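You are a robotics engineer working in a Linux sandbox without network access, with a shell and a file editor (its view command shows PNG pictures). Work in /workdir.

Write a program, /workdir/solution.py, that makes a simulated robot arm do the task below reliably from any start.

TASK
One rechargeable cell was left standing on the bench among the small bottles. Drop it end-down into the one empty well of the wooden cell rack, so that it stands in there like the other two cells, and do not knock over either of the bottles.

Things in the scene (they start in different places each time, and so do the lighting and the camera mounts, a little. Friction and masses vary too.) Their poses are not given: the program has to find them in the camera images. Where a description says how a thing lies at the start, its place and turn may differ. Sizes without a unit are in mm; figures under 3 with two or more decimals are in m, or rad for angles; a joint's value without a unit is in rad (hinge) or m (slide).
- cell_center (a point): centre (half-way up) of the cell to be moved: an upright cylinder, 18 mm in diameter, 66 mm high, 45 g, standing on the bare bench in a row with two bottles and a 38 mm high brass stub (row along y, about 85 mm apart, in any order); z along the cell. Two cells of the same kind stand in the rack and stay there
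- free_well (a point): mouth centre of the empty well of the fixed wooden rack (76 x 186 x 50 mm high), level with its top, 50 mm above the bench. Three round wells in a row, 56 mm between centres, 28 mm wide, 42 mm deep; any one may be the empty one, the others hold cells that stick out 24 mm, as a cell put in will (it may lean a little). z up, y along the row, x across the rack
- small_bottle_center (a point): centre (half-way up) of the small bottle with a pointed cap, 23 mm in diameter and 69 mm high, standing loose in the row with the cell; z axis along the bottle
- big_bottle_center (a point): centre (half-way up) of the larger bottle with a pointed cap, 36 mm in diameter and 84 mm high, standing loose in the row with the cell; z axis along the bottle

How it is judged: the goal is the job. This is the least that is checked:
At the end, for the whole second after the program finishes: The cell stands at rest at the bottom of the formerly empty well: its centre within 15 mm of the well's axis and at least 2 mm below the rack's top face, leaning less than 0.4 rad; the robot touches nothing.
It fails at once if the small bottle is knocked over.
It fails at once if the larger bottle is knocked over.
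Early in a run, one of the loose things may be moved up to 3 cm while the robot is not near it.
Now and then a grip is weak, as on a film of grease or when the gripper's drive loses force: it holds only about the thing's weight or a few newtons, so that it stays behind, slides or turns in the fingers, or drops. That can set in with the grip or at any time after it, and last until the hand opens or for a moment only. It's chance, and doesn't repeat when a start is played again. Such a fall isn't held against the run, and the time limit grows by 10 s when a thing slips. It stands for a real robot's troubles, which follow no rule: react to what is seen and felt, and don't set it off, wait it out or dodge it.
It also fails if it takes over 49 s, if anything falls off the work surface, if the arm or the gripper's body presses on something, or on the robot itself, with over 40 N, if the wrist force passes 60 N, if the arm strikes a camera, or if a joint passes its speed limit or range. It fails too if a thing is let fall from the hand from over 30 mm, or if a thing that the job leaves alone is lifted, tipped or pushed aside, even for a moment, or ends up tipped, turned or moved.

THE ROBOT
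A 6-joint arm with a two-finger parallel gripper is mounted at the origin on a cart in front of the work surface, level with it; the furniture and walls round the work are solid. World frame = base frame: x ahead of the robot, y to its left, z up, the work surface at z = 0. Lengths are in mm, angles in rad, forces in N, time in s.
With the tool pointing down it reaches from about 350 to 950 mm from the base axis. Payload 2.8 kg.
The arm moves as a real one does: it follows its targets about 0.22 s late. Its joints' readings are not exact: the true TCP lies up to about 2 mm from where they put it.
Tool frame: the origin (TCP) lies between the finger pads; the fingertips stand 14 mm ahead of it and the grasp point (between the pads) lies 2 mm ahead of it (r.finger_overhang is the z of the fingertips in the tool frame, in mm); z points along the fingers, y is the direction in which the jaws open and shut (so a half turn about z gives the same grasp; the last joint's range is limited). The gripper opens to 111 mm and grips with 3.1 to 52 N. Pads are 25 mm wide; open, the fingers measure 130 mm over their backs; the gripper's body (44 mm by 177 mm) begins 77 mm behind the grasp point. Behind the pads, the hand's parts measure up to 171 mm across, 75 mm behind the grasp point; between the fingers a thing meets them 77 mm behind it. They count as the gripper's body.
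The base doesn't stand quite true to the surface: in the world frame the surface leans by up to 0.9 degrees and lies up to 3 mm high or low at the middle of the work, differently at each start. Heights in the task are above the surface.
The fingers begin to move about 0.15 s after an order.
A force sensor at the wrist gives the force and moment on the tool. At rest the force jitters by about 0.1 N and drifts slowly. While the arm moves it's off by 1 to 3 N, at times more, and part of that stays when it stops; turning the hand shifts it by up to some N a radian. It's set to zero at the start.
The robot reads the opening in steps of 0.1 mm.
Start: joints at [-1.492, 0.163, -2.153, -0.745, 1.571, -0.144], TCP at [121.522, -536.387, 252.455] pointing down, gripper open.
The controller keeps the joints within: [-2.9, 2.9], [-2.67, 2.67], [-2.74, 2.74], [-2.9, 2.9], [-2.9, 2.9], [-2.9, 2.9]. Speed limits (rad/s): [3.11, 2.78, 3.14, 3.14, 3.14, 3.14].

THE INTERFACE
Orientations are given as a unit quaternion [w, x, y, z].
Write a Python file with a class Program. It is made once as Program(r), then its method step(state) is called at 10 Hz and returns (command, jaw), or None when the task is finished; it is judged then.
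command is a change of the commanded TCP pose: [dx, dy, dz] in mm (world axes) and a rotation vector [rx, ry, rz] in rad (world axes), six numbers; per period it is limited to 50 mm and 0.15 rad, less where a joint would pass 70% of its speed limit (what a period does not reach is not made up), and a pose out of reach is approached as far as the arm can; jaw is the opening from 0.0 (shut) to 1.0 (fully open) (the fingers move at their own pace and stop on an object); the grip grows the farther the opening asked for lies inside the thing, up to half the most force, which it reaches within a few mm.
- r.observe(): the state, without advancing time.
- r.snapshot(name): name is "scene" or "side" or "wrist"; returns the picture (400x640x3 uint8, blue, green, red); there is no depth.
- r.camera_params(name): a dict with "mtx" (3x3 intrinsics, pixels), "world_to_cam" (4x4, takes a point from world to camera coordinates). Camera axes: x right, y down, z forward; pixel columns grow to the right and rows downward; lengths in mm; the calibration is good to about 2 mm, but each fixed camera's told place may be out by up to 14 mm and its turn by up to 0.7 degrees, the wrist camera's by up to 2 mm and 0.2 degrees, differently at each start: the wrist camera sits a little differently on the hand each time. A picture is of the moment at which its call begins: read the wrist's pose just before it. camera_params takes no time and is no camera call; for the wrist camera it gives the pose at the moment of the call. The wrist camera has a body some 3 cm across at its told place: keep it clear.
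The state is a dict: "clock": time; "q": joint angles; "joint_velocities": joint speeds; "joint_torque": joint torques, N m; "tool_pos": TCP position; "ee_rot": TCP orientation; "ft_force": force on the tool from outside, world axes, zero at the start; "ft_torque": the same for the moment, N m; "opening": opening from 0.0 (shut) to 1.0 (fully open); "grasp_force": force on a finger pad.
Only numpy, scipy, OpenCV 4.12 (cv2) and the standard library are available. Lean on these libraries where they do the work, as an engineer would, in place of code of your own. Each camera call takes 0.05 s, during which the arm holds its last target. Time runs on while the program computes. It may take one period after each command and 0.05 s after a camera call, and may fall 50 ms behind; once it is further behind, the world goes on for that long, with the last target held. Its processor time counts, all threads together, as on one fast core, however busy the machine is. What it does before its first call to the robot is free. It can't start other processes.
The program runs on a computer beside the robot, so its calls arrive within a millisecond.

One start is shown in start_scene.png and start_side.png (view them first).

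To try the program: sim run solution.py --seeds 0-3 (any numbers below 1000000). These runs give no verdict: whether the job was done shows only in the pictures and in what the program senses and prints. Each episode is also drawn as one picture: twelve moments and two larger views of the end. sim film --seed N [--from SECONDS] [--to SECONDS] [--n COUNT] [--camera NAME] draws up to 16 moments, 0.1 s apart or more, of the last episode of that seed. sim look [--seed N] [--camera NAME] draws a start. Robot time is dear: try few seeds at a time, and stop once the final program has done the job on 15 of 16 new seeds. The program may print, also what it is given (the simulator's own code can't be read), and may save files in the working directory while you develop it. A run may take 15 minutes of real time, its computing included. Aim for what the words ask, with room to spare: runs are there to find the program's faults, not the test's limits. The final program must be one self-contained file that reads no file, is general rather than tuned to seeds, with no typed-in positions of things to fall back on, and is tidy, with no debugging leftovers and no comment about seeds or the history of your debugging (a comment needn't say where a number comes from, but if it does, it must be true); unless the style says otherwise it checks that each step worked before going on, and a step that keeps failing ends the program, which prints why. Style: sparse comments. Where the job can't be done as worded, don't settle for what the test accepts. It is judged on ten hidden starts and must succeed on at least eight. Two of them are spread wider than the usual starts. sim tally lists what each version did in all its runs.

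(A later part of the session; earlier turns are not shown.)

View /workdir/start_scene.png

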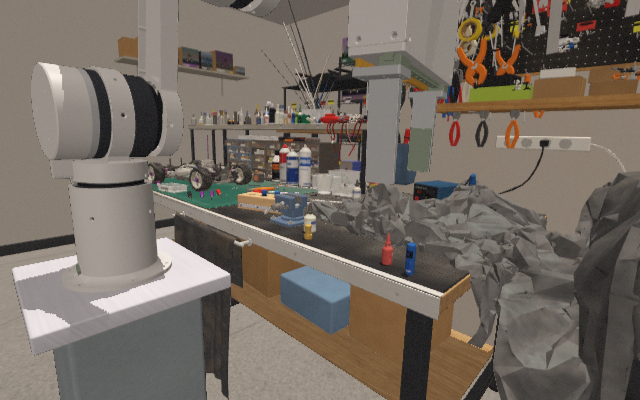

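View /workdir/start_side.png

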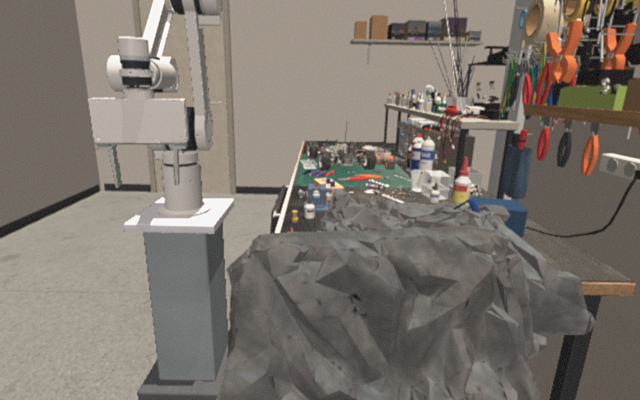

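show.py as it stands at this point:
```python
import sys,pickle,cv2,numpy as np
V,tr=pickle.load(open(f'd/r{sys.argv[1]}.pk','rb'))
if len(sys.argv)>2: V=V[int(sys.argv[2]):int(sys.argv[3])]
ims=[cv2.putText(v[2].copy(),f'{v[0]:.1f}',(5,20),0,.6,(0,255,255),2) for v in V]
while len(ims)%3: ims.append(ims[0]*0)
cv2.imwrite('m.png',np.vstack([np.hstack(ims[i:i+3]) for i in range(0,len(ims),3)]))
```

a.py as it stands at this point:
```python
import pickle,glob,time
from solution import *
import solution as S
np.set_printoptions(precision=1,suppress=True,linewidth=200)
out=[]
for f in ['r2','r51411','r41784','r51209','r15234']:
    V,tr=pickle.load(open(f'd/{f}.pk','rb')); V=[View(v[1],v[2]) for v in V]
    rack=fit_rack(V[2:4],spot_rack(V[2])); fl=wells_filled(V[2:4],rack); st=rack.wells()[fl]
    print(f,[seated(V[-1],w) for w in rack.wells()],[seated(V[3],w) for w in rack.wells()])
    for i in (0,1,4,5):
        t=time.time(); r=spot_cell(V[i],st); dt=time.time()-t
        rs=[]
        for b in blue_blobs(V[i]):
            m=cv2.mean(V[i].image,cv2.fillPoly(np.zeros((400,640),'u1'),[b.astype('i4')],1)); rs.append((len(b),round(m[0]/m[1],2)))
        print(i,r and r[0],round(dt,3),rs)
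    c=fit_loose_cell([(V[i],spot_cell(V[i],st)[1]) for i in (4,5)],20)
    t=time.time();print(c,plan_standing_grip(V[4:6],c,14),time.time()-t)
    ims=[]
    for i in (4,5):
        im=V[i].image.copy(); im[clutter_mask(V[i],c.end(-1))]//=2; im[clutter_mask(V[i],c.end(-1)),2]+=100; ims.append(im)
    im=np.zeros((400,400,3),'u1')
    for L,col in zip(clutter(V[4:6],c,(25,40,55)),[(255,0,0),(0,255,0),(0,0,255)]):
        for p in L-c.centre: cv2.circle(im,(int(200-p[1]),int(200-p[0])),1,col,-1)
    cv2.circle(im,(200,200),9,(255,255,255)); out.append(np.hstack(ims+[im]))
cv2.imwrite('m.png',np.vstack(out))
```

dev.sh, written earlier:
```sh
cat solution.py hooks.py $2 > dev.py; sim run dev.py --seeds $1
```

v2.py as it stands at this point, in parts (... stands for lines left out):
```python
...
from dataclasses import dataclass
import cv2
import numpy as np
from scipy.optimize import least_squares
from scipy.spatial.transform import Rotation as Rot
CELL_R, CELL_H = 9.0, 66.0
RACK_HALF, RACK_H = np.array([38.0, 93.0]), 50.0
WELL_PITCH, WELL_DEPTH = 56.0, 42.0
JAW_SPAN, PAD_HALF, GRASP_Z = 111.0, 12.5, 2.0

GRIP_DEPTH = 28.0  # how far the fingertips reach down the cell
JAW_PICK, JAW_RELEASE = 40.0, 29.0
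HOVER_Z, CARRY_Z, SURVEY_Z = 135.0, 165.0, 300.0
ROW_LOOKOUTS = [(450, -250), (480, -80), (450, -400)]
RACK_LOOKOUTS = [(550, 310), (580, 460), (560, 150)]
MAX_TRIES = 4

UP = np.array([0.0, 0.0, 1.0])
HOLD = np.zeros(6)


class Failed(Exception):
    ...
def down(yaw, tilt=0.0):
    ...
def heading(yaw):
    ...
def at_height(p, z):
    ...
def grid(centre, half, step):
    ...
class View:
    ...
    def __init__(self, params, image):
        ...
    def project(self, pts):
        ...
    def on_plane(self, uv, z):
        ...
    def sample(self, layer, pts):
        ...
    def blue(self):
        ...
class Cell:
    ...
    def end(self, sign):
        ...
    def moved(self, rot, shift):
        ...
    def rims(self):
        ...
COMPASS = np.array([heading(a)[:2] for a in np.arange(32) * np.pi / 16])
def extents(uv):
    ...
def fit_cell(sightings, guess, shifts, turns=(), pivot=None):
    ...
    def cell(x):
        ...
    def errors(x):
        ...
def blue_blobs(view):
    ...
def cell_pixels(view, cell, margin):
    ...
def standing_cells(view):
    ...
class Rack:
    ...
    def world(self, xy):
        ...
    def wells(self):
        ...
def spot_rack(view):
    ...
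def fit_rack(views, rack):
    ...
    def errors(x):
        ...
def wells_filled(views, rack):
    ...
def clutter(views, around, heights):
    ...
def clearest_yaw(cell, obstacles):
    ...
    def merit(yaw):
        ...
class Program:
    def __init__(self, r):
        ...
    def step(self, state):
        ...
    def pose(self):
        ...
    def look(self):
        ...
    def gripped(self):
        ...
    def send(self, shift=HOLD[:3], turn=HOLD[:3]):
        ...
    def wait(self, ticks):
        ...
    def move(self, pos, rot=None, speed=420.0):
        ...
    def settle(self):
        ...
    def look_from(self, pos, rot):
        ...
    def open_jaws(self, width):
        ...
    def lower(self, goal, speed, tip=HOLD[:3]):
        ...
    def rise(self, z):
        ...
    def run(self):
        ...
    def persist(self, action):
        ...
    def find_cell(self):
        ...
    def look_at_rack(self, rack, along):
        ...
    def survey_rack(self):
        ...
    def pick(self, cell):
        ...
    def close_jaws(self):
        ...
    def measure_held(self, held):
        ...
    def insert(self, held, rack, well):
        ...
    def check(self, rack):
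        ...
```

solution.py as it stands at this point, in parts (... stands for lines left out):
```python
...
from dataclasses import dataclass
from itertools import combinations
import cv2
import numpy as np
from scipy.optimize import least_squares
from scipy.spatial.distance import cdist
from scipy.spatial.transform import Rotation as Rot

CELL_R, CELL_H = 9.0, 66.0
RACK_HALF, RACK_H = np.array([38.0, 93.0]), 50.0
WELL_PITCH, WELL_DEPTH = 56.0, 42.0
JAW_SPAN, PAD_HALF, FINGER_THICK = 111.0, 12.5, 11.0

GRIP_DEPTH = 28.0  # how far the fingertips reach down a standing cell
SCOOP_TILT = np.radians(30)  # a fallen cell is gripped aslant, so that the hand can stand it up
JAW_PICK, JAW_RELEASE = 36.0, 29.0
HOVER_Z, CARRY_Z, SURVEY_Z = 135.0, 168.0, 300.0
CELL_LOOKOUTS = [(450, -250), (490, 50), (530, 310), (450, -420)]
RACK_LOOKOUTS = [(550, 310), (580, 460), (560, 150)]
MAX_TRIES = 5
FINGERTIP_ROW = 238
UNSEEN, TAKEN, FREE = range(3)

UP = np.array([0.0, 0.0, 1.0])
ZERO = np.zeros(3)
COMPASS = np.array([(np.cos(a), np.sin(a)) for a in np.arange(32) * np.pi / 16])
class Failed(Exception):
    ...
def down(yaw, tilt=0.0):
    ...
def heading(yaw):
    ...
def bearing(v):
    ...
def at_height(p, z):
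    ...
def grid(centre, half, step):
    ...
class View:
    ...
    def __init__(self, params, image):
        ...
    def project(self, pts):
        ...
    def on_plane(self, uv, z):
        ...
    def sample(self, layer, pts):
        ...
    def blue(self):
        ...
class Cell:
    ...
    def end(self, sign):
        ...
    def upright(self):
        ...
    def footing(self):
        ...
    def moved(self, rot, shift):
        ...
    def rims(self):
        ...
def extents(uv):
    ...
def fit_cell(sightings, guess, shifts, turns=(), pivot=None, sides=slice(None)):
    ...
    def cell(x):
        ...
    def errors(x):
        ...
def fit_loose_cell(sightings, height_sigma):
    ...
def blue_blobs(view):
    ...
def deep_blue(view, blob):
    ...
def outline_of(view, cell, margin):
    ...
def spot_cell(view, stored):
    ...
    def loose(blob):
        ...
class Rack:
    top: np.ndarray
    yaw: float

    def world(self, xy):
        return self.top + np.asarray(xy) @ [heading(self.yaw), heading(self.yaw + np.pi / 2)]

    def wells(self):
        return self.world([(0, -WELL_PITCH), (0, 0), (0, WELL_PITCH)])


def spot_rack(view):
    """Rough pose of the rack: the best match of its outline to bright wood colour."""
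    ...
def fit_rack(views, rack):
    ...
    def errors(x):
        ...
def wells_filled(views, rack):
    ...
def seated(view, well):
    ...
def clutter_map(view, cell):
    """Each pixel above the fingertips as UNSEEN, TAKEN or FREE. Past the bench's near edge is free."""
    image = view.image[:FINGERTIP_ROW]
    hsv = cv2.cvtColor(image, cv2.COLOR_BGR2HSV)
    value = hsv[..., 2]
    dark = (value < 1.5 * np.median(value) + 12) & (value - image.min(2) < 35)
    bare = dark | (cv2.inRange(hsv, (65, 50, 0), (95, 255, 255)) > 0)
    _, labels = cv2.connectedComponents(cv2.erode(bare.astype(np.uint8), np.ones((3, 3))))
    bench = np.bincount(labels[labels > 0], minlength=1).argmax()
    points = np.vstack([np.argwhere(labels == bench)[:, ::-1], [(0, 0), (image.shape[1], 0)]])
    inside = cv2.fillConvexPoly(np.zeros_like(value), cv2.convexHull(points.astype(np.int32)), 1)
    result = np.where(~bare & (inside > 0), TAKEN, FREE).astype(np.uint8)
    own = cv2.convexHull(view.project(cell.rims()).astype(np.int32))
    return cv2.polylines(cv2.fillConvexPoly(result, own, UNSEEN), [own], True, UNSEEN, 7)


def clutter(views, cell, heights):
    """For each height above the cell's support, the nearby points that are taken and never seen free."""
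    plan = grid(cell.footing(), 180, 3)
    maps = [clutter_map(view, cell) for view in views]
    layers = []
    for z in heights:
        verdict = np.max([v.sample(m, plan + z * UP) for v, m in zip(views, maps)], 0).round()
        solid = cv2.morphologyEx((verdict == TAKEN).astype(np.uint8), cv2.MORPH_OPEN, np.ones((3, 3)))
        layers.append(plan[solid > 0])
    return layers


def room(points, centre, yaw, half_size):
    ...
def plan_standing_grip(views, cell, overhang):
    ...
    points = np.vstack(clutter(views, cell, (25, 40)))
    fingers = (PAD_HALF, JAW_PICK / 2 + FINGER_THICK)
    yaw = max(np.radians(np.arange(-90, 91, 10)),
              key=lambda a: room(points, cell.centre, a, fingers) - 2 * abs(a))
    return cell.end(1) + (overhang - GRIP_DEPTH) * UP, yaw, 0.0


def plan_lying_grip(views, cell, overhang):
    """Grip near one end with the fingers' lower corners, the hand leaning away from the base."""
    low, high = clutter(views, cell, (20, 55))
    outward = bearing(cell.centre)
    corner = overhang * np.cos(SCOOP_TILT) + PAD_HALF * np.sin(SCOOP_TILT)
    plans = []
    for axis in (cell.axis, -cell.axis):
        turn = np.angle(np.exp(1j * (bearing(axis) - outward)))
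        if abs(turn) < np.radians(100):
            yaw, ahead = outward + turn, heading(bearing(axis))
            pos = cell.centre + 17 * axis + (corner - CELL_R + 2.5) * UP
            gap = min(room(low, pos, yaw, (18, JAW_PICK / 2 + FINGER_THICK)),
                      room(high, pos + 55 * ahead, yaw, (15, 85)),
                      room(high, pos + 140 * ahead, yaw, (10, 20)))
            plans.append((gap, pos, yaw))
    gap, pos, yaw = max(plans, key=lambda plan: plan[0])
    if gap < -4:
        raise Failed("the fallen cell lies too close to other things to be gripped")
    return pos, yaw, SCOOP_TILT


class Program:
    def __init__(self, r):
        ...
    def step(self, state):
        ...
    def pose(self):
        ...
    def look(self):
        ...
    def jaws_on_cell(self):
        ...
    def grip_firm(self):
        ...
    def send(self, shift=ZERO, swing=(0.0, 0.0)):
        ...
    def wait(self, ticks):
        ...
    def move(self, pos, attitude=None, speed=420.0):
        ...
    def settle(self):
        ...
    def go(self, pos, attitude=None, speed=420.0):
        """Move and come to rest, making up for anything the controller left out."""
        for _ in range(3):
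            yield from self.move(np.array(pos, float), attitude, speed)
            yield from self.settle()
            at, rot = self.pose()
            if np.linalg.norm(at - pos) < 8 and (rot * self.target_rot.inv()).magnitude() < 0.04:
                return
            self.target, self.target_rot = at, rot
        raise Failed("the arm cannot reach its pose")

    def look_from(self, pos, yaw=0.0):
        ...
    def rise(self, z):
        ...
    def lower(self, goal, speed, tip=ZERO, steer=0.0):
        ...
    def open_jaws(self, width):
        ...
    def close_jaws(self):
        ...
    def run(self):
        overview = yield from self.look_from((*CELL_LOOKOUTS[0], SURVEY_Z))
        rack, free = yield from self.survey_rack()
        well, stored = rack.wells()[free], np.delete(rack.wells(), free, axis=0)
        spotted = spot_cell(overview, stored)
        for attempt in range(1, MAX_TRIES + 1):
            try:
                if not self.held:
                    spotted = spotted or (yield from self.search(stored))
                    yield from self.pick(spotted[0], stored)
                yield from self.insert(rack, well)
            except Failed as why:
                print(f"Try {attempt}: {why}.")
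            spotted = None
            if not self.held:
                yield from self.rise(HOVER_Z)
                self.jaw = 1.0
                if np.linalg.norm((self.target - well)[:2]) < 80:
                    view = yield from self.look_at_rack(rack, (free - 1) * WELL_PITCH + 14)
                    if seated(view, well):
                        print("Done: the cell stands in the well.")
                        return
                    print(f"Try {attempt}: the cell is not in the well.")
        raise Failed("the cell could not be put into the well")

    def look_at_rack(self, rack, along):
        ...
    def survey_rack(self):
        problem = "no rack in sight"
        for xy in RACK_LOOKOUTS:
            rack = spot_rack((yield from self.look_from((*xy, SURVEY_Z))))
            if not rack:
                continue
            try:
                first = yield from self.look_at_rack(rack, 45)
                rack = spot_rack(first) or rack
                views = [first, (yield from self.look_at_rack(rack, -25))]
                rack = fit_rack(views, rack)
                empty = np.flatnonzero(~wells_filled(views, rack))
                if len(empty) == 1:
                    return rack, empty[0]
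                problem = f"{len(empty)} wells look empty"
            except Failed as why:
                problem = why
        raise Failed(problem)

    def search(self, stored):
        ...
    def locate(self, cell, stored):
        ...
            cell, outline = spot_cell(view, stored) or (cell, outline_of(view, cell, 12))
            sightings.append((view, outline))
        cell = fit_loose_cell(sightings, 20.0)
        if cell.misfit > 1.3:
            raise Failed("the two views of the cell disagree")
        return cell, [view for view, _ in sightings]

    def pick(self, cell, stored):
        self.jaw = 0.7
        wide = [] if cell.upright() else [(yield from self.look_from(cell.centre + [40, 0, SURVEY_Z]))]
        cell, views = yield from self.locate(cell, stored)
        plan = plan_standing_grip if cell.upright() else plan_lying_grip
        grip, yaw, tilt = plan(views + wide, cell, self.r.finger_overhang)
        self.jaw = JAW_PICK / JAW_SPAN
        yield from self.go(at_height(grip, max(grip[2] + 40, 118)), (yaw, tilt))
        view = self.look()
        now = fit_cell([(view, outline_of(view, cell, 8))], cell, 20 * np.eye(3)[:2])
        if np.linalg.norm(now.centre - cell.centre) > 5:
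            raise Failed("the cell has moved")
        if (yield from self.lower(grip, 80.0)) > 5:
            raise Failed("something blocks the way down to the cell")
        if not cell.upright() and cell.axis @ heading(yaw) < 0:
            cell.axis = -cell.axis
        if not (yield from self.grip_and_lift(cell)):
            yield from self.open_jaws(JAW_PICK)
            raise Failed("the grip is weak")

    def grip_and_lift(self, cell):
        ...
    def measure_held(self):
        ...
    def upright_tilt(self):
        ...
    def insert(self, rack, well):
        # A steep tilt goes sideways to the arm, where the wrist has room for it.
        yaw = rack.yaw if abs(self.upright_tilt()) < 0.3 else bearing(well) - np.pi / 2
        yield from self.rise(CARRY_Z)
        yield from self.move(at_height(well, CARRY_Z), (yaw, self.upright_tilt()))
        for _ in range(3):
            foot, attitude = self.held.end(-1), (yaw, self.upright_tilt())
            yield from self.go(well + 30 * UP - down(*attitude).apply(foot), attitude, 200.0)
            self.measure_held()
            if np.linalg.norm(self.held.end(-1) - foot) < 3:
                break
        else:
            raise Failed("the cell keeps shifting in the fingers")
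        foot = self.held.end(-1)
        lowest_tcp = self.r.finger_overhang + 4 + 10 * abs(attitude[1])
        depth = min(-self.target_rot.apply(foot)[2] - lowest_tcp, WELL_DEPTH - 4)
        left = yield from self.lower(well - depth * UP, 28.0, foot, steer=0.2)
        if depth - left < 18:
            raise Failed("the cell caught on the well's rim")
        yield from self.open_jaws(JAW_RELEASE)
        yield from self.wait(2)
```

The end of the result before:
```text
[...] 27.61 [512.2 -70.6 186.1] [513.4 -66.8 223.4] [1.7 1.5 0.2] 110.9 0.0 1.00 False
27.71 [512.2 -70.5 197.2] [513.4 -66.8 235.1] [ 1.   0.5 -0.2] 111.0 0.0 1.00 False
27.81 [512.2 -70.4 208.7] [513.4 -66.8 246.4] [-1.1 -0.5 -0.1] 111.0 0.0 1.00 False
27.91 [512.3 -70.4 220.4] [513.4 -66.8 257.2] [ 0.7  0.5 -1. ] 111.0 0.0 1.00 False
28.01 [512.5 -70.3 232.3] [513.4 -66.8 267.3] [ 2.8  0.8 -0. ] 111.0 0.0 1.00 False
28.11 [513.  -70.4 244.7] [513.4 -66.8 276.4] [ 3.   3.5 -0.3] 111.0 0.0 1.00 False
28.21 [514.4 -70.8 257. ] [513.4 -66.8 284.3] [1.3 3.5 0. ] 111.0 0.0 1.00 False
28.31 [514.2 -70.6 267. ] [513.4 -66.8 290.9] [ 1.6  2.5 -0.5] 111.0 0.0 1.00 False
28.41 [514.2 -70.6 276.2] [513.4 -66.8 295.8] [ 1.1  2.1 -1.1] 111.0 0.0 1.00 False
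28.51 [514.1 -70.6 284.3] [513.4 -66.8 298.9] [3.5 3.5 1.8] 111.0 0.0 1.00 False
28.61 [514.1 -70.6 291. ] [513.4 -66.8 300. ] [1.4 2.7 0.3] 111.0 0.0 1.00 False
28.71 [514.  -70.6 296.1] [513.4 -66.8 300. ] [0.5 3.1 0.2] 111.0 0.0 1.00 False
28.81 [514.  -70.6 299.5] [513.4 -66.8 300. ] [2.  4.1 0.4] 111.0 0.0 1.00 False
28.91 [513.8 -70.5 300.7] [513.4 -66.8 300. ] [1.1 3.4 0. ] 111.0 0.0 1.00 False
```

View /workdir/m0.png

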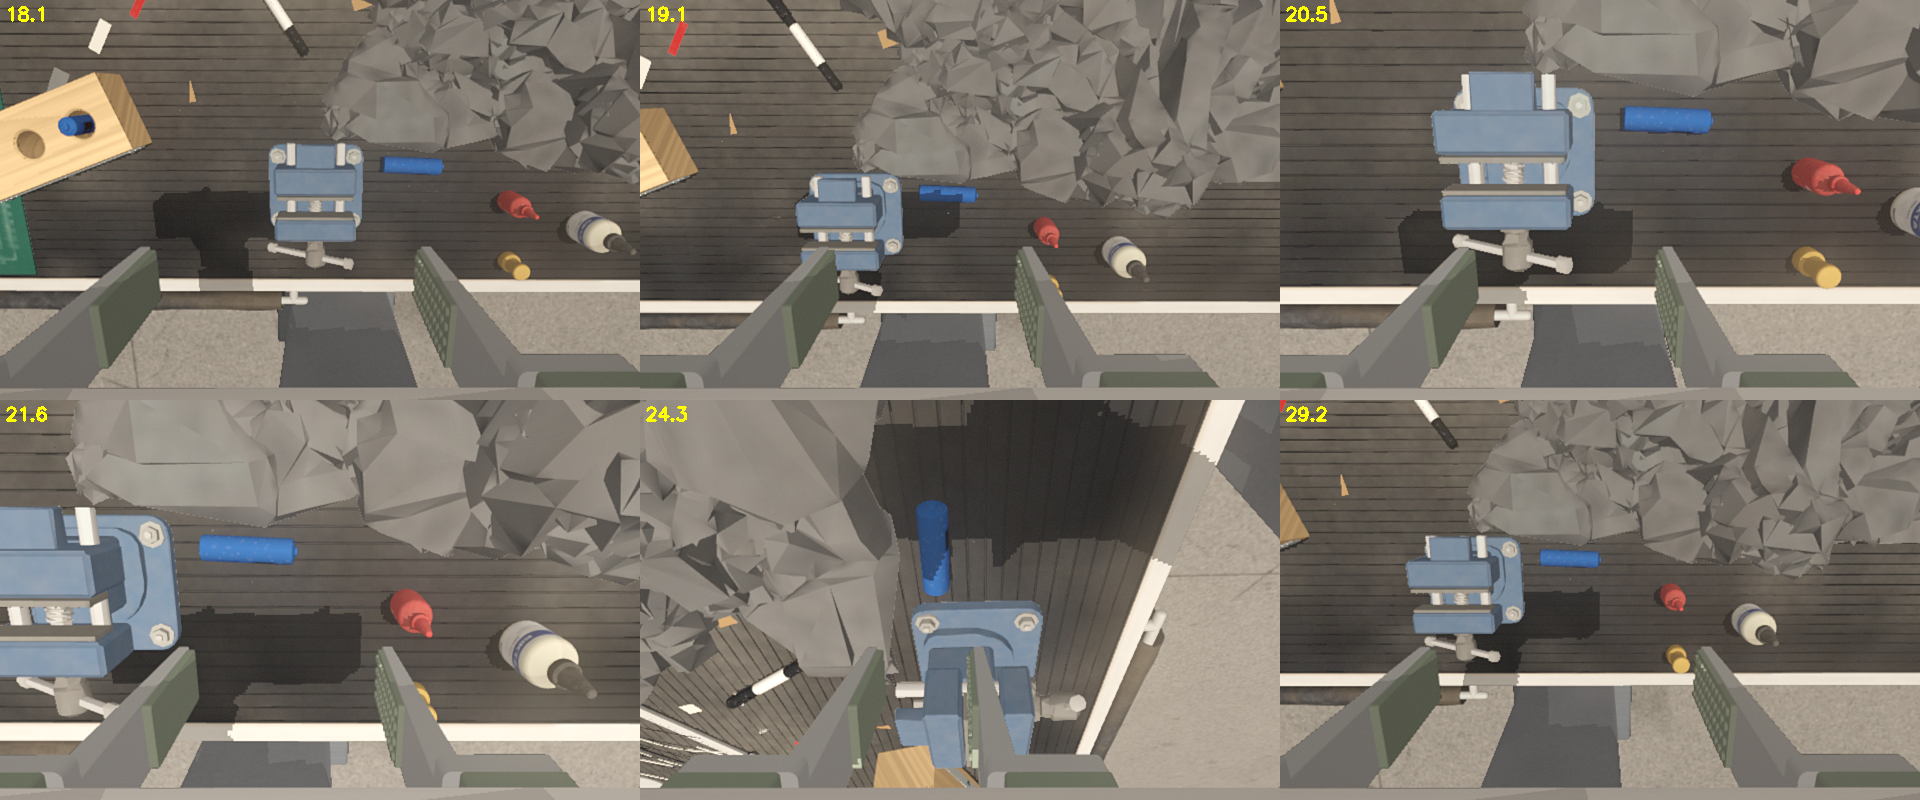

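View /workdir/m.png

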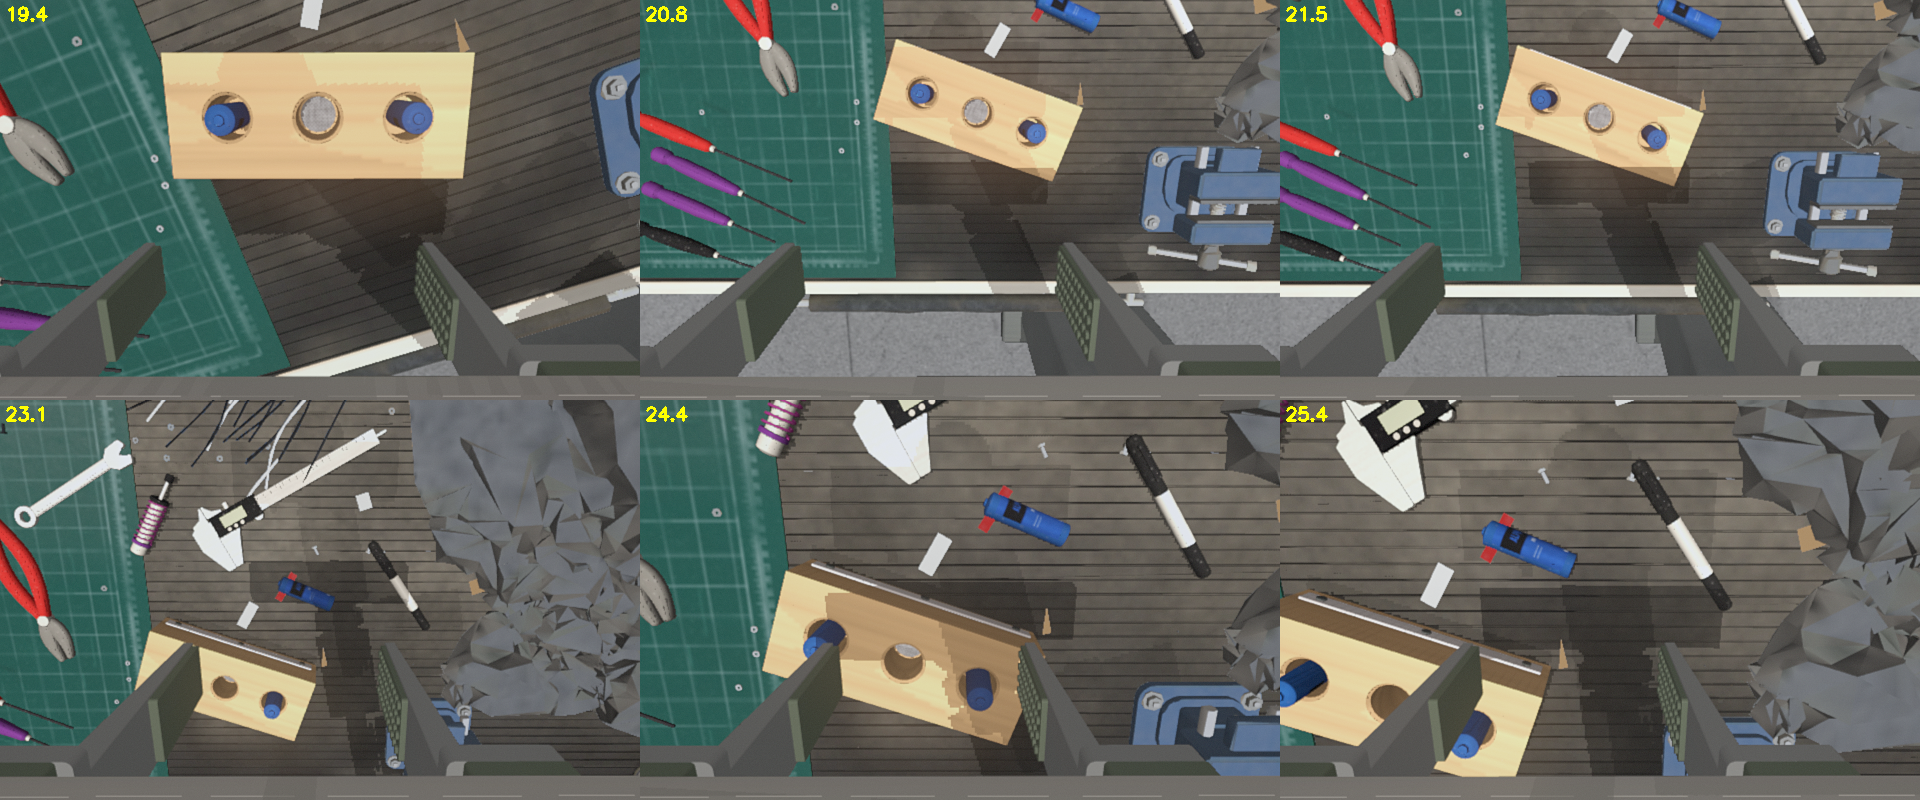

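```bash
cd /workdir; python3 - <<'E'
s=open('solution.py').read()
s=s.replace('''    """For each height above the cell's support, the nearby points that are taken and never seen free."""''','''    """For each height above the cell's support, the nearby points seen taken twice and never free."""''')
s=s.replace('''        verdict = np.max([v.sample(m, plan + z * UP) for v, m in zip(views, maps)], 0).round()
        solid = cv2.morphologyEx((verdict == TAKEN).astype(np.uint8), cv2.MORPH_OPEN, np.ones((3, 3)))
''','''        votes = np.round([v.sample(m, plan + z * UP) for v, m in zip(views, maps)])
        taken = ((votes == TAKEN).sum(0) >= 2) & (votes != FREE).all(0)
        solid = cv2.morphologyEx(taken.astype(np.uint8), cv2.MORPH_OPEN, np.ones((3, 3)))
''')
s=s.replace('''    dark = (value < 1.5 * np.median(value) + 12)''','''    dark = (value < 1.5 * np.percentile(value, 35) + 20)''')
s=s.replace("def plan_lying_grip(views, cell, overhang)","def plan_lying_grip(views, cell, overhang, rack)")
s=s.replace('''    low, high = clutter(views, cell, (20, 55))
''','''    low, high = clutter(views, cell, (25, 60))
    high = high[~rack.covers(high, 20)]  # the hand's body passes over the rack
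''')
s=s.replace("room(low, pos, yaw, (18, JAW_PICK / 2 + FINGER_THICK))","room(low, pos + 5 * ahead, yaw, (14, JAW_NARROW / 2 + FINGER_THICK))")
s=s.replace("JAW_PICK, JAW_RELEASE = 36.0, 29.0","JAW_PICK, JAW_NARROW = 36.0, 28.0").replace("JAW_RELEASE","JAW_NARROW").replace("12.5, 11.0","12.5, 10.0")
s=s.replace('''    def wells(self):''','''    def covers(self, points, margin):
        local = Rot.from_euler("z", -self.yaw).apply(points - self.top)[:, :2]
        return (abs(local) < RACK_HALF + margin).all(1)

    def wells(self):''')
s=s.replace('''        wide = [] if cell.upright() else [(yield from self.look_from(cell.centre + [40, 0, SURVEY_Z]))]
        cell, views = yield from self.locate(cell, stored)
        plan = plan_standing_grip if cell.upright() else plan_lying_grip
        grip, yaw, tilt = plan(views + wide, cell, self.r.finger_overhang)
        self.jaw = JAW_PICK / JAW_SPAN
''','''        cell, views = yield from self.locate(cell, stored)
        if cell.upright():
            grip, yaw, tilt = plan_standing_grip(views, cell, self.r.finger_overhang)
        else:
            views.append((yield from self.look_from(cell.footing() + [30, 20, 230])))
            grip, yaw, tilt = plan_lying_grip(views, cell, self.r.finger_overhang, rack)
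        width = JAW_PICK if cell.upright() else JAW_NARROW
        self.jaw = width / JAW_SPAN
''').replace("def pick(self, cell, stored)","def pick(self, cell, rack, stored)").replace("self.pick(spotted[0], stored)","self.pick(spotted[0], rack, stored)")
s=s.replace("yield from self.open_jaws(JAW_PICK)","yield from self.open_jaws(width)")
s=s.replace("self.lower(grip, 80.0)","self.lower(grip, 80.0 if cell.upright() else 55.0)")
s=s.replace("MAX_TRIES = 5","MAX_TRIES = 4")
open('solution.py','w').write(s)
E
sh dev.sh 4 drop2.py;  sh dev.sh 1 drop1.py
```

```text
seed 4: ran (35.33 s, 0.13 s of it while the program computed)
  peaks (forces smoothed over 0.04 s; joint_speed as a share of its limit): {'wrist_N': 1.77, 'joint_speed': 0.41}
  printed:
    log 40795
        fit_rack Rack(top=array([576.52, 295.73,  50.82]), yaw=np.float64(-0.3361181690920344)) 0.015s
        fit [ 453.03 -327.84   34.13] [0. 0. 1.] 0.42
        plan_standing_grip (array([ 453.03, -327.84,   53.13]), np.float64(-1.5707963267948966), 0.0) 0.055s
        15.6 held [-0.11  0.   19.51] -> [-0.68  1.03 19.89] [ 0.03  0.   -1.  ] 0.21 F 26
    forced drop 18.3 [540.84 114.72 172.26]
    Try 1: the cell slipped out of the fingers.
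    Try 1: the cell is not in the well.
        fit [676.12 205.95  20.78] [0. 0. 1.] 10.54
        fit [673.19 206.     5.28] [0.38 0.93 0.  ] 0.89
    Try 2: the fallen cell lies too close to other things to be gripped.
        fit [676.2  205.96  21.33] [0. 0. 1.] 10.56
        fit [673.2  206.06   5.41] [0.38 0.93 0.  ] 0.97
    Try 3: the fallen cell lies too close to other things to be gripped.
        fit [676.19 206.01  21.31] [0. 0. 1.] 10.56
        fit [673.19 206.11   5.41] [0.38 0.93 0.  ] 0.96
    Try 4: the fallen cell lies too close to other things to be gripped.
    Stopped: the cell could not be put into the well.
seed 4 drawn, picture: /workdir/pics/film_16_4.png
1 run
seed 1: ran (39.2 s)
  peaks (forces smoothed over 0.04 s; joint_speed as a share of its limit): {'wrist_N': 6.33, 'joint_speed': 0.48}
  printed:
    log 61522
        fit_rack Rack(top=array([541.01, 336.27,  50.45]), yaw=np.float64(0.3576157336323561)) 0.016s
        fit [ 486.01 -412.07   31.68] [0. 0. 1.] 0.41
        plan_standing_grip (array([ 486.01, -412.07,   50.68]), np.float64(0.0), 0.0) 0.052s
        14.2 held [ 0.82  0.   18.92] -> [ 0.17 -0.36 19.6 ] [ 0.03 -0.   -1.  ] 0.22 F 26
    forced drop 16.6 [ 507.52 -145.13  169.06]
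    Try 1: the cell slipped out of the fingers.
        fit [517.42 -49.96  23.99] [0. 0. 1.] 10.15
        fit [514.08 -49.69   6.33] [-0.04 -1.   -0.  ] 0.78
        plan_lying_grip (array([513.32, -66.67,  18.16]), np.float64(-1.6156017896147838), np.float64(0.5235987755982988)) 0.082s
        27.6 held [-8.77  0.   19.87] -> [-14.6   -1.43  23.3 ] [ 0.87 -0.   -0.5 ] 0.35 F 26
        31.7 held [-14.6   -1.43  23.3 ] -> [-15.02  -1.49  23.94] [ 0.86 -0.   -0.51] 0.26 F 26
    Done: the cell stands in the well.
seed 1 drawn, picture: /workdir/pics/film_17_1.png
1 run
```

```bash
cd /workdir; python3 show.py 61522 12 18; cat > a.py <<'E'
import pickle
from solution import *
np.set_printoptions(precision=1,suppress=True,linewidth=200)
V,tr=pickle.load(open('d/r40795.pk','rb')); print([round(v[0],1) for v in V]); V=[View(v[1],v[2]) for v in V]
c=Cell(np.array([673.19,206,5.28]),np.array([.38,.925,0]))
vs=V[11:14]
ims=[]
for v in vs:
    im=v.image[:238].copy(); m=clutter_map(v,c); im[m==1]//=2; im[m==1,2]+=100; ims.append(im)
im=np.zeros((476,640,3),'u1')
for L,col in zip(clutter(vs,c,(25,60)),[(255,0,0),(0,0,255)]):
    for p in L-c.centre: cv2.circle(im,(int(320-p[1]),int(238-p[0])),1,col,-1)
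cv2.circle(im,(320,238),9,(255,255,255))
cv2.imwrite('m0.png',np.hstack([np.vstack(ims[:2]),np.vstack([ims[2],ims[2]*0]),im]))
E
python3 a.py
```

View /workdir/m.png

View /workdir/m0.png

View /workdir/pics/film_17_1.png

```text
[2.1, 4.7, 5.9, 6.8, 9.5, 10.6, 13.0, 15.6, 19.4, 20.8, 21.5, 22.9, 23.9, 25.1, 26.1, 27.4, 28.4, 29.6, 30.4, 31.7, 32.6, 33.9]
```

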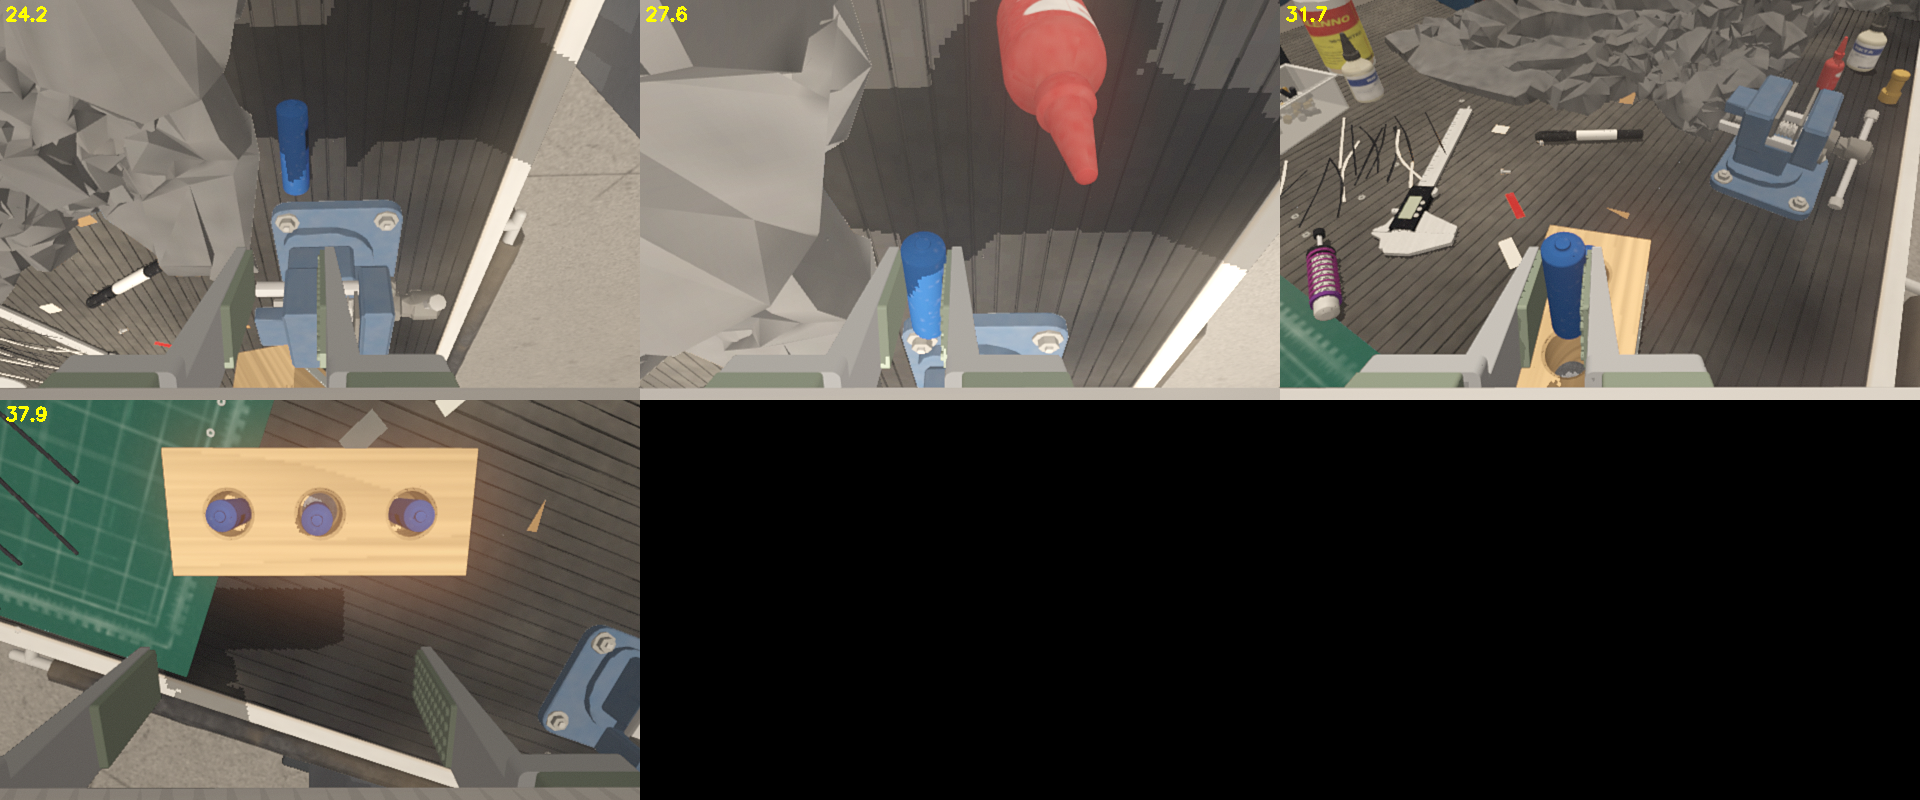

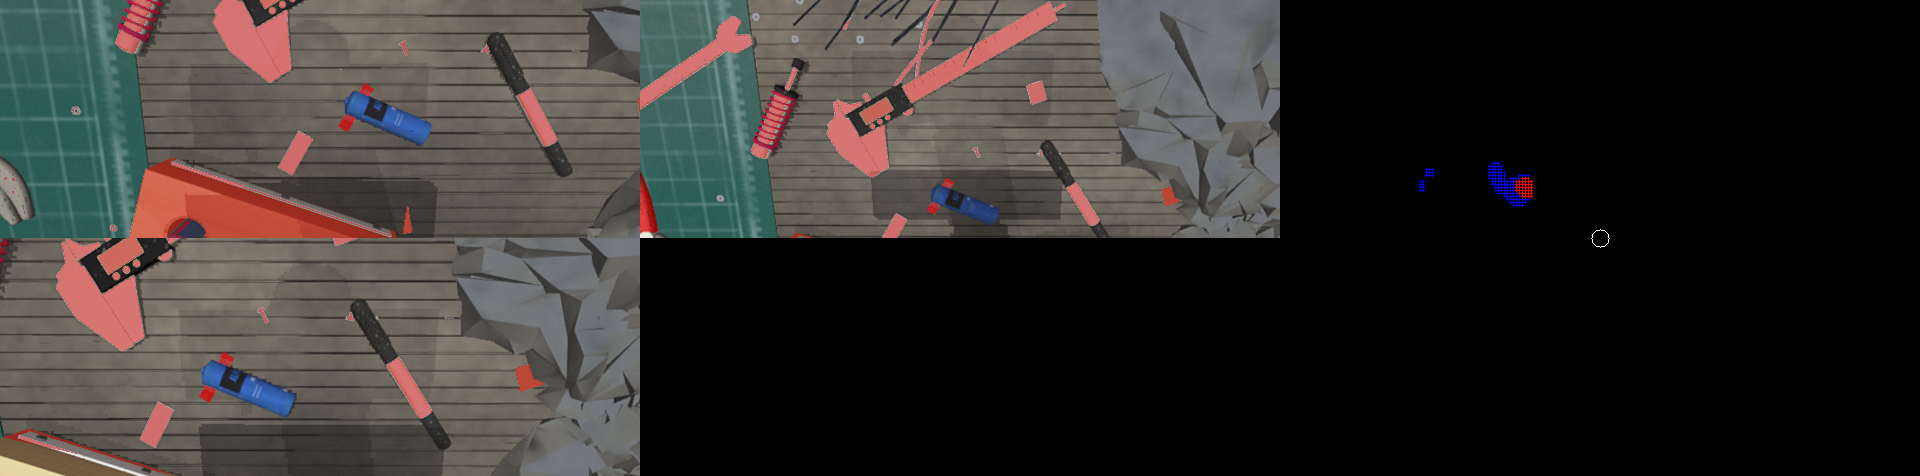

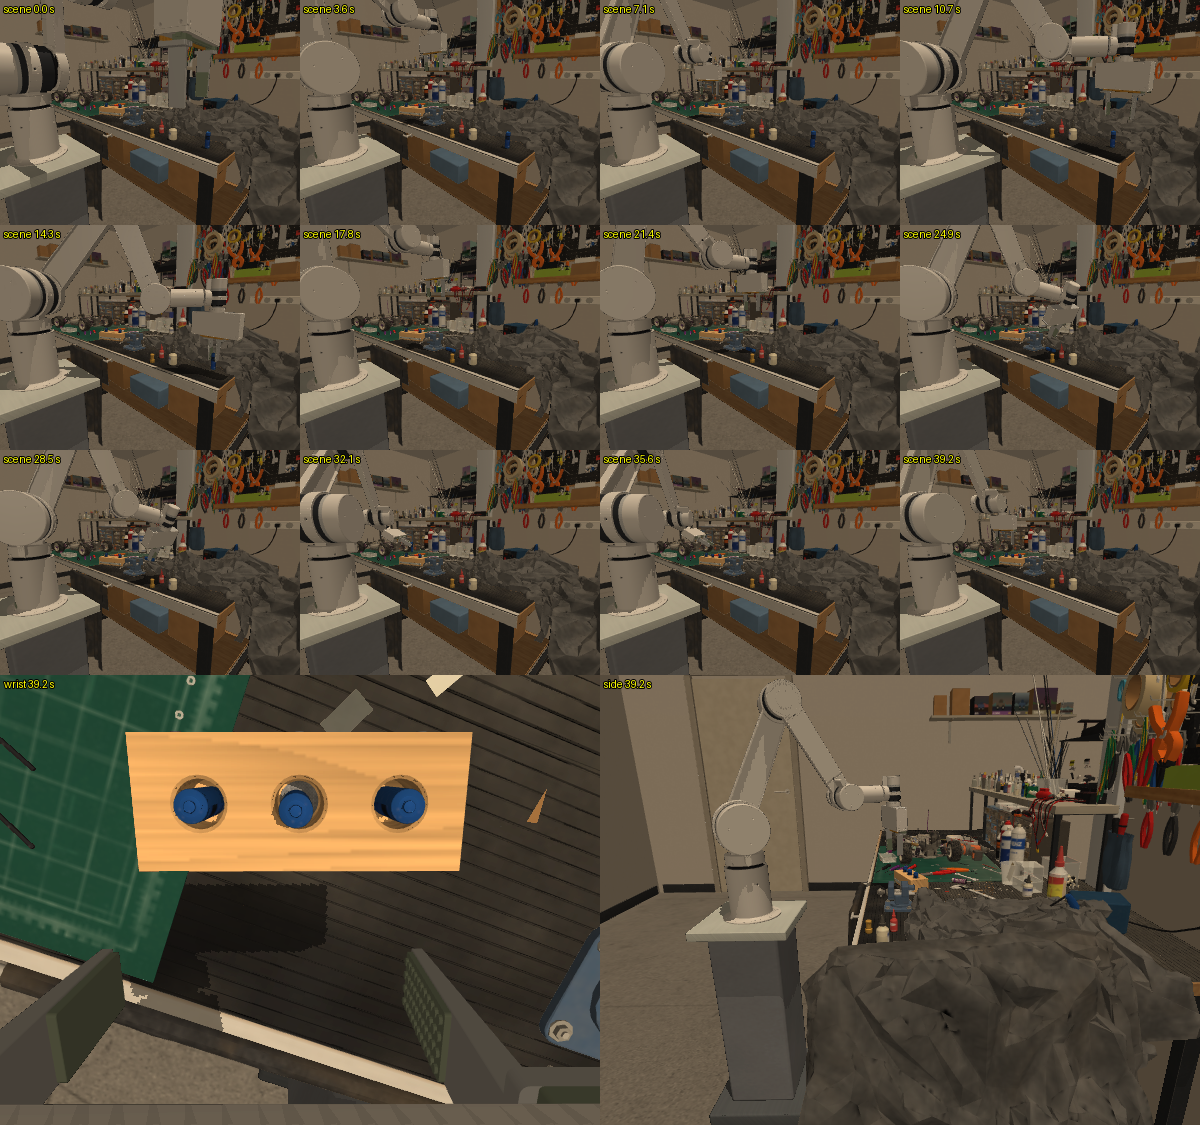

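```bash
cd /workdir; python3 - <<'E'
s=open('solution.py').read()
s=s.replace("cell.footing() + [30, 20, 230]","cell.footing() + [0, -150, 210]")
s=s.replace('''                first = yield from self.look_at_rack(rack, 45)
                rack = spot_rack(first) or rack
''','''                for _ in range(3):
                    first = yield from self.look_at_rack(rack, 45)
                    rough, rack = rack, spot_rack(first) or rack
                    if np.linalg.norm(rack.wells() - rough.wells(), axis=1).max() < 15:
                        break
''')
open('solution.py','w').write(s)
E
sh dev.sh 4 drop2.py; sh dev.sh 100-107 | grep -v "drawn\|printed"
```

```text
seed 4: ran (43.2 s, 0.1 s of it while the program computed)
  peaks (forces smoothed over 0.04 s; joint_speed as a share of its limit): {'wrist_N': 9.07, 'joint_speed': 0.43}
  printed:
    log 21075
        fit_rack Rack(top=array([576.52, 295.73,  50.82]), yaw=np.float64(-0.3361181690920344)) 0.020s
        fit [ 453.03 -327.84   34.13] [0. 0. 1.] 0.42
        plan_standing_grip (array([ 453.03, -327.84,   53.13]), np.float64(-1.5707963267948966), 0.0) 0.056s
        15.6 held [-0.11  0.   19.51] -> [-0.68  1.03 19.89] [ 0.03  0.   -1.  ] 0.21 F 26
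    forced drop 18.35 [540.84 114.72 172.26]
    Try 1: the cell slipped out of the fingers.
    Try 1: the cell is not in the well.
        fit [672.92 202.74  20.44] [0. 0. 1.] 10.54
        fit [670.03 202.78   5.37] [ 0.43  0.9  -0.  ] 0.99
        plan_lying_grip (array([677.29, 218.16,  17.21]), np.float64(1.1294561938328325), np.float64(0.5235987755982988)) 0.082s
        30.9 held [-7.74  0.   19.87] -> [-13.32   0.1   23.22] [ 0.86  0.   -0.5 ] 0.20 F 26
        36.2 held [-13.32   0.1   23.22] -> [-13.08   0.2   23.29] [ 0.86  0.   -0.51] 0.11 F 26
    Done: the cell stands in the well.
seed 4 drawn, picture: /workdir/pics/film_18_4.png
1 run
seed 100: ran (23.6 s)
  peaks (forces smoothed over 0.04 s; joint_speed as a share of its limit): {'wrist_N': 1.74, 'joint_speed': 0.38}
    log 60421
        fit_rack Rack(top=array([566.41, 303.65,  49.67]), yaw=np.float64(-0.37092215456557603)) 0.018s
        fit [ 473.21 -293.51   31.86] [0. 0. 1.] 0.38
        plan_standing_grip (array([ 473.21, -293.51,   50.86]), np.float64(0.0), 0.0) 0.056s
        13.8 held [ 0.55  0.   19.37] -> [-0.07  0.74 20.68] [ 0.03 -0.   -1.  ] 0.36 F 26
        17.6 held [-0.07  0.74 20.68] -> [-0.61  0.69 20.84] [ 0.05 -0.   -1.  ] 0.67 F 26
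    Done: the cell stands in the well.
seed 101: ran (23.95 s, 0.05 s of it while the program computed)
  peaks (forces smoothed over 0.04 s; joint_speed as a share of its limit): {'wrist_N': 1.52, 'joint_speed': 0.35}
    log 54167
        fit_rack Rack(top=array([542.74, 253.31,  48.62]), yaw=np.float64(0.0721546407262066)) 0.016s
        fit [ 400.97 -273.15   30.04] [0. 0. 1.] 0.42
        plan_standing_grip (array([ 400.97, -273.15,   49.04]), np.float64(0.0), 0.0) 0.044s
        13.6 held [ 0.09  0.   19.63] -> [-0.11  0.82 20.91] [ 0.01  0.   -1.  ] 0.41 F 26
        17.6 held [-0.11  0.82 20.91] -> [-0.26  1.04 20.37] [ 0.02  0.   -1.  ] 0.36 F 26
    Done: the cell stands in the well.
seed 102: ran (25.15 s)
  peaks (forces smoothed over 0.04 s; joint_speed as a share of its limit): {'wrist_N': 1.67, 'joint_speed': 0.4}
    log 20318
        fit_rack Rack(top=array([514.09, 302.17,  50.61]), yaw=np.float64(-0.16349880344000856)) 0.019s
        fit [ 428.56 -218.35   26.4 ] [0. 0. 1.] 0.36
        plan_standing_grip (array([ 428.56, -218.35,   45.4 ]), np.float64(-0.8726646259971648), 0.0) 0.057s
        14.4 held [-0.26  0.   19.73] -> [0.41 2.35 6.9 ] [-0.1  0.  -1. ] 0.88 F 26
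        18.2 held [0.41 2.35 6.9 ] -> [-0.98  0.89 19.93] [ 0.04  0.   -1.  ] 0.21 F 26
        19.1 held [-0.98  0.89 19.93] -> [-0.97  0.77 20.14] [ 0.04  0.   -1.  ] 0.24 F 26
    Done: the cell stands in the well.
seed 103: ran (23.05 s, 0.05 s of it while the program computed)
  peaks (forces smoothed over 0.04 s; joint_speed as a share of its limit): {'wrist_N': 1.7, 'joint_speed': 0.32}
    log 53254
        fit_rack Rack(top=array([597.92, 232.03,  49.43]), yaw=np.float64(0.2846947405558767)) 0.021s
        fit [ 415.11 -157.47   27.72] [0. 0. 1.] 0.33
        plan_standing_grip (array([ 415.11, -157.47,   46.72]), np.float64(0.0), 0.0) 0.054s
        13.5 held [-0.14  0.   19.74] -> [-0.43  1.6  20.65] [ 0.01  0.   -1.  ] 0.44 F 26
        16.9 held [-0.43  1.6  20.65] -> [-1.4   1.91 19.56] [ 0.06  0.   -1.  ] 0.42 F 26
    Done: the cell stands in the well.
seed 104: ran (32.65 s)
  peaks (forces smoothed over 0.04 s; joint_speed as a share of its limit): {'wrist_N': 1.6, 'joint_speed': 0.51}
    log 16589
        fit_rack Rack(top=array([567.17, 312.3 ,  53.13]), yaw=np.float64(-0.30133305924995246)) 0.020s
        fit [ 385.49 -224.63   29.89] [0. 0. 1.] 0.4
        plan_standing_grip (array([ 385.49, -224.63,   48.89]), np.float64(0.0), 0.0) 0.036s
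        13.8 held [-0.11  0.   19.72] -> [-0.83  0.48 28.84] [ 0.03  0.   -1.  ] 0.18 F 1
    Try 1: the grip is weak.
        fit [ 385.51 -225.71   29.98] [0. 0. 1.] 0.35
        plan_standing_grip (array([ 385.51, -225.71,   48.98]), np.float64(0.0), 0.0) 0.040s
        22.8 held [-0.1   0.   19.72] -> [-0.64  0.36 19.76] [ 0.03  0.   -1.  ] 0.43 F 26
        26.6 held [-0.64  0.36 19.76] -> [-1.19  0.62 18.95] [ 0.06  0.   -1.  ] 0.45 F 26
    Done: the cell stands in the well.
seed 105: ran (23.7 s)
  peaks (forces smoothed over 0.04 s; joint_speed as a share of its limit): {'wrist_N': 1.5, 'joint_speed': 0.29}
    log 64507
        fit_rack Rack(top=array([552.45, 337.34,  53.49]), yaw=np.float64(0.005704406510501816)) 0.019s
        fit [ 451.74 -151.77   34.96] [0. 0. 1.] 0.33
        plan_standing_grip (array([ 451.74, -151.77,   53.96]), np.float64(0.0), 0.0) 0.060s
        13.7 held [-0.19  0.   19.77] -> [-0.62  2.44 20.58] [ 0.02 -0.   -1.  ] 0.54 F 26
        17.6 held [-0.62  2.44 20.58] -> [-0.91  2.51 21.02] [ 0.03 -0.   -1.  ] 0.50 F 26
    Done: the cell stands in the well.
seed 106: ran (27.31 s, 0.06 s of it while the program computed)
  peaks (forces smoothed over 0.04 s; joint_speed as a share of its limit): {'wrist_N': 1.97, 'joint_speed': 0.62}
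    log 31015
        fit_rack Rack(top=array([535.31, 242.34,  54.43]), yaw=np.float64(-0.03120923312775044)) 0.026s
        fit [455.22 -51.73  30.5 ] [0. 0. 1.] 0.52
        plan_standing_grip (array([455.22, -51.73,  49.5 ]), np.float64(0.0), 0.0) 0.040s
        14.3 held [-0.15  0.   19.7 ] -> [-0.33  1.09 19.58] [ 0.01 -0.   -1.  ] 0.49 F 26
        17.0 held [-0.33  1.09 19.58] -> [-0.43  3.92 -1.65] [ 0.42 -0.   -0.91] 0.74 F 26
        18.3 held [-0.43  3.92 -1.65] -> [-5.03  1.76 15.34] [ 0.25 -0.   -0.97] 0.61 F 26
        19.4 held [-5.03  1.76 15.34] -> [-1.74  3.86  0.02] [ 0.42 -0.   -0.91] 0.57 F 26
    Try 1: the cell keeps shifting in the fingers.
    Try 2: the cell's pose in the fingers is unclear.
    Try 3: the cell's pose in the fingers is unclear.
    Try 4: the cell's pose in the fingers is unclear.
    Stopped: the cell could not be put into the well.
seed 107: ran (24.3 s)
  peaks (forces smoothed over 0.04 s; joint_speed as a share of its limit): {'wrist_N': 1.57, 'joint_speed': 0.41}
    log 47648
        fit_rack Rack(top=array([553.17, 292.52,  48.35]), yaw=np.float64(0.18729837849816108)) 0.012s
        fit [ 407.28 -150.66   30.94] [0. 0. 1.] 0.37
        plan_standing_grip (array([ 407.28, -150.66,   49.94]), np.float64(-0.8726646259971648), 0.0) 0.052s
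        14.6 held [-0.5   0.   19.74] -> [-0.99  1.45 18.91] [ 0.03  0.   -1.  ] 0.34 F 26
        18.1 held [-0.99  1.45 18.91] -> [-1.09  1.57 18.68] [ 0.03  0.   -1.  ] 0.29 F 26
    Done: the cell stands in the well.
8 run
```

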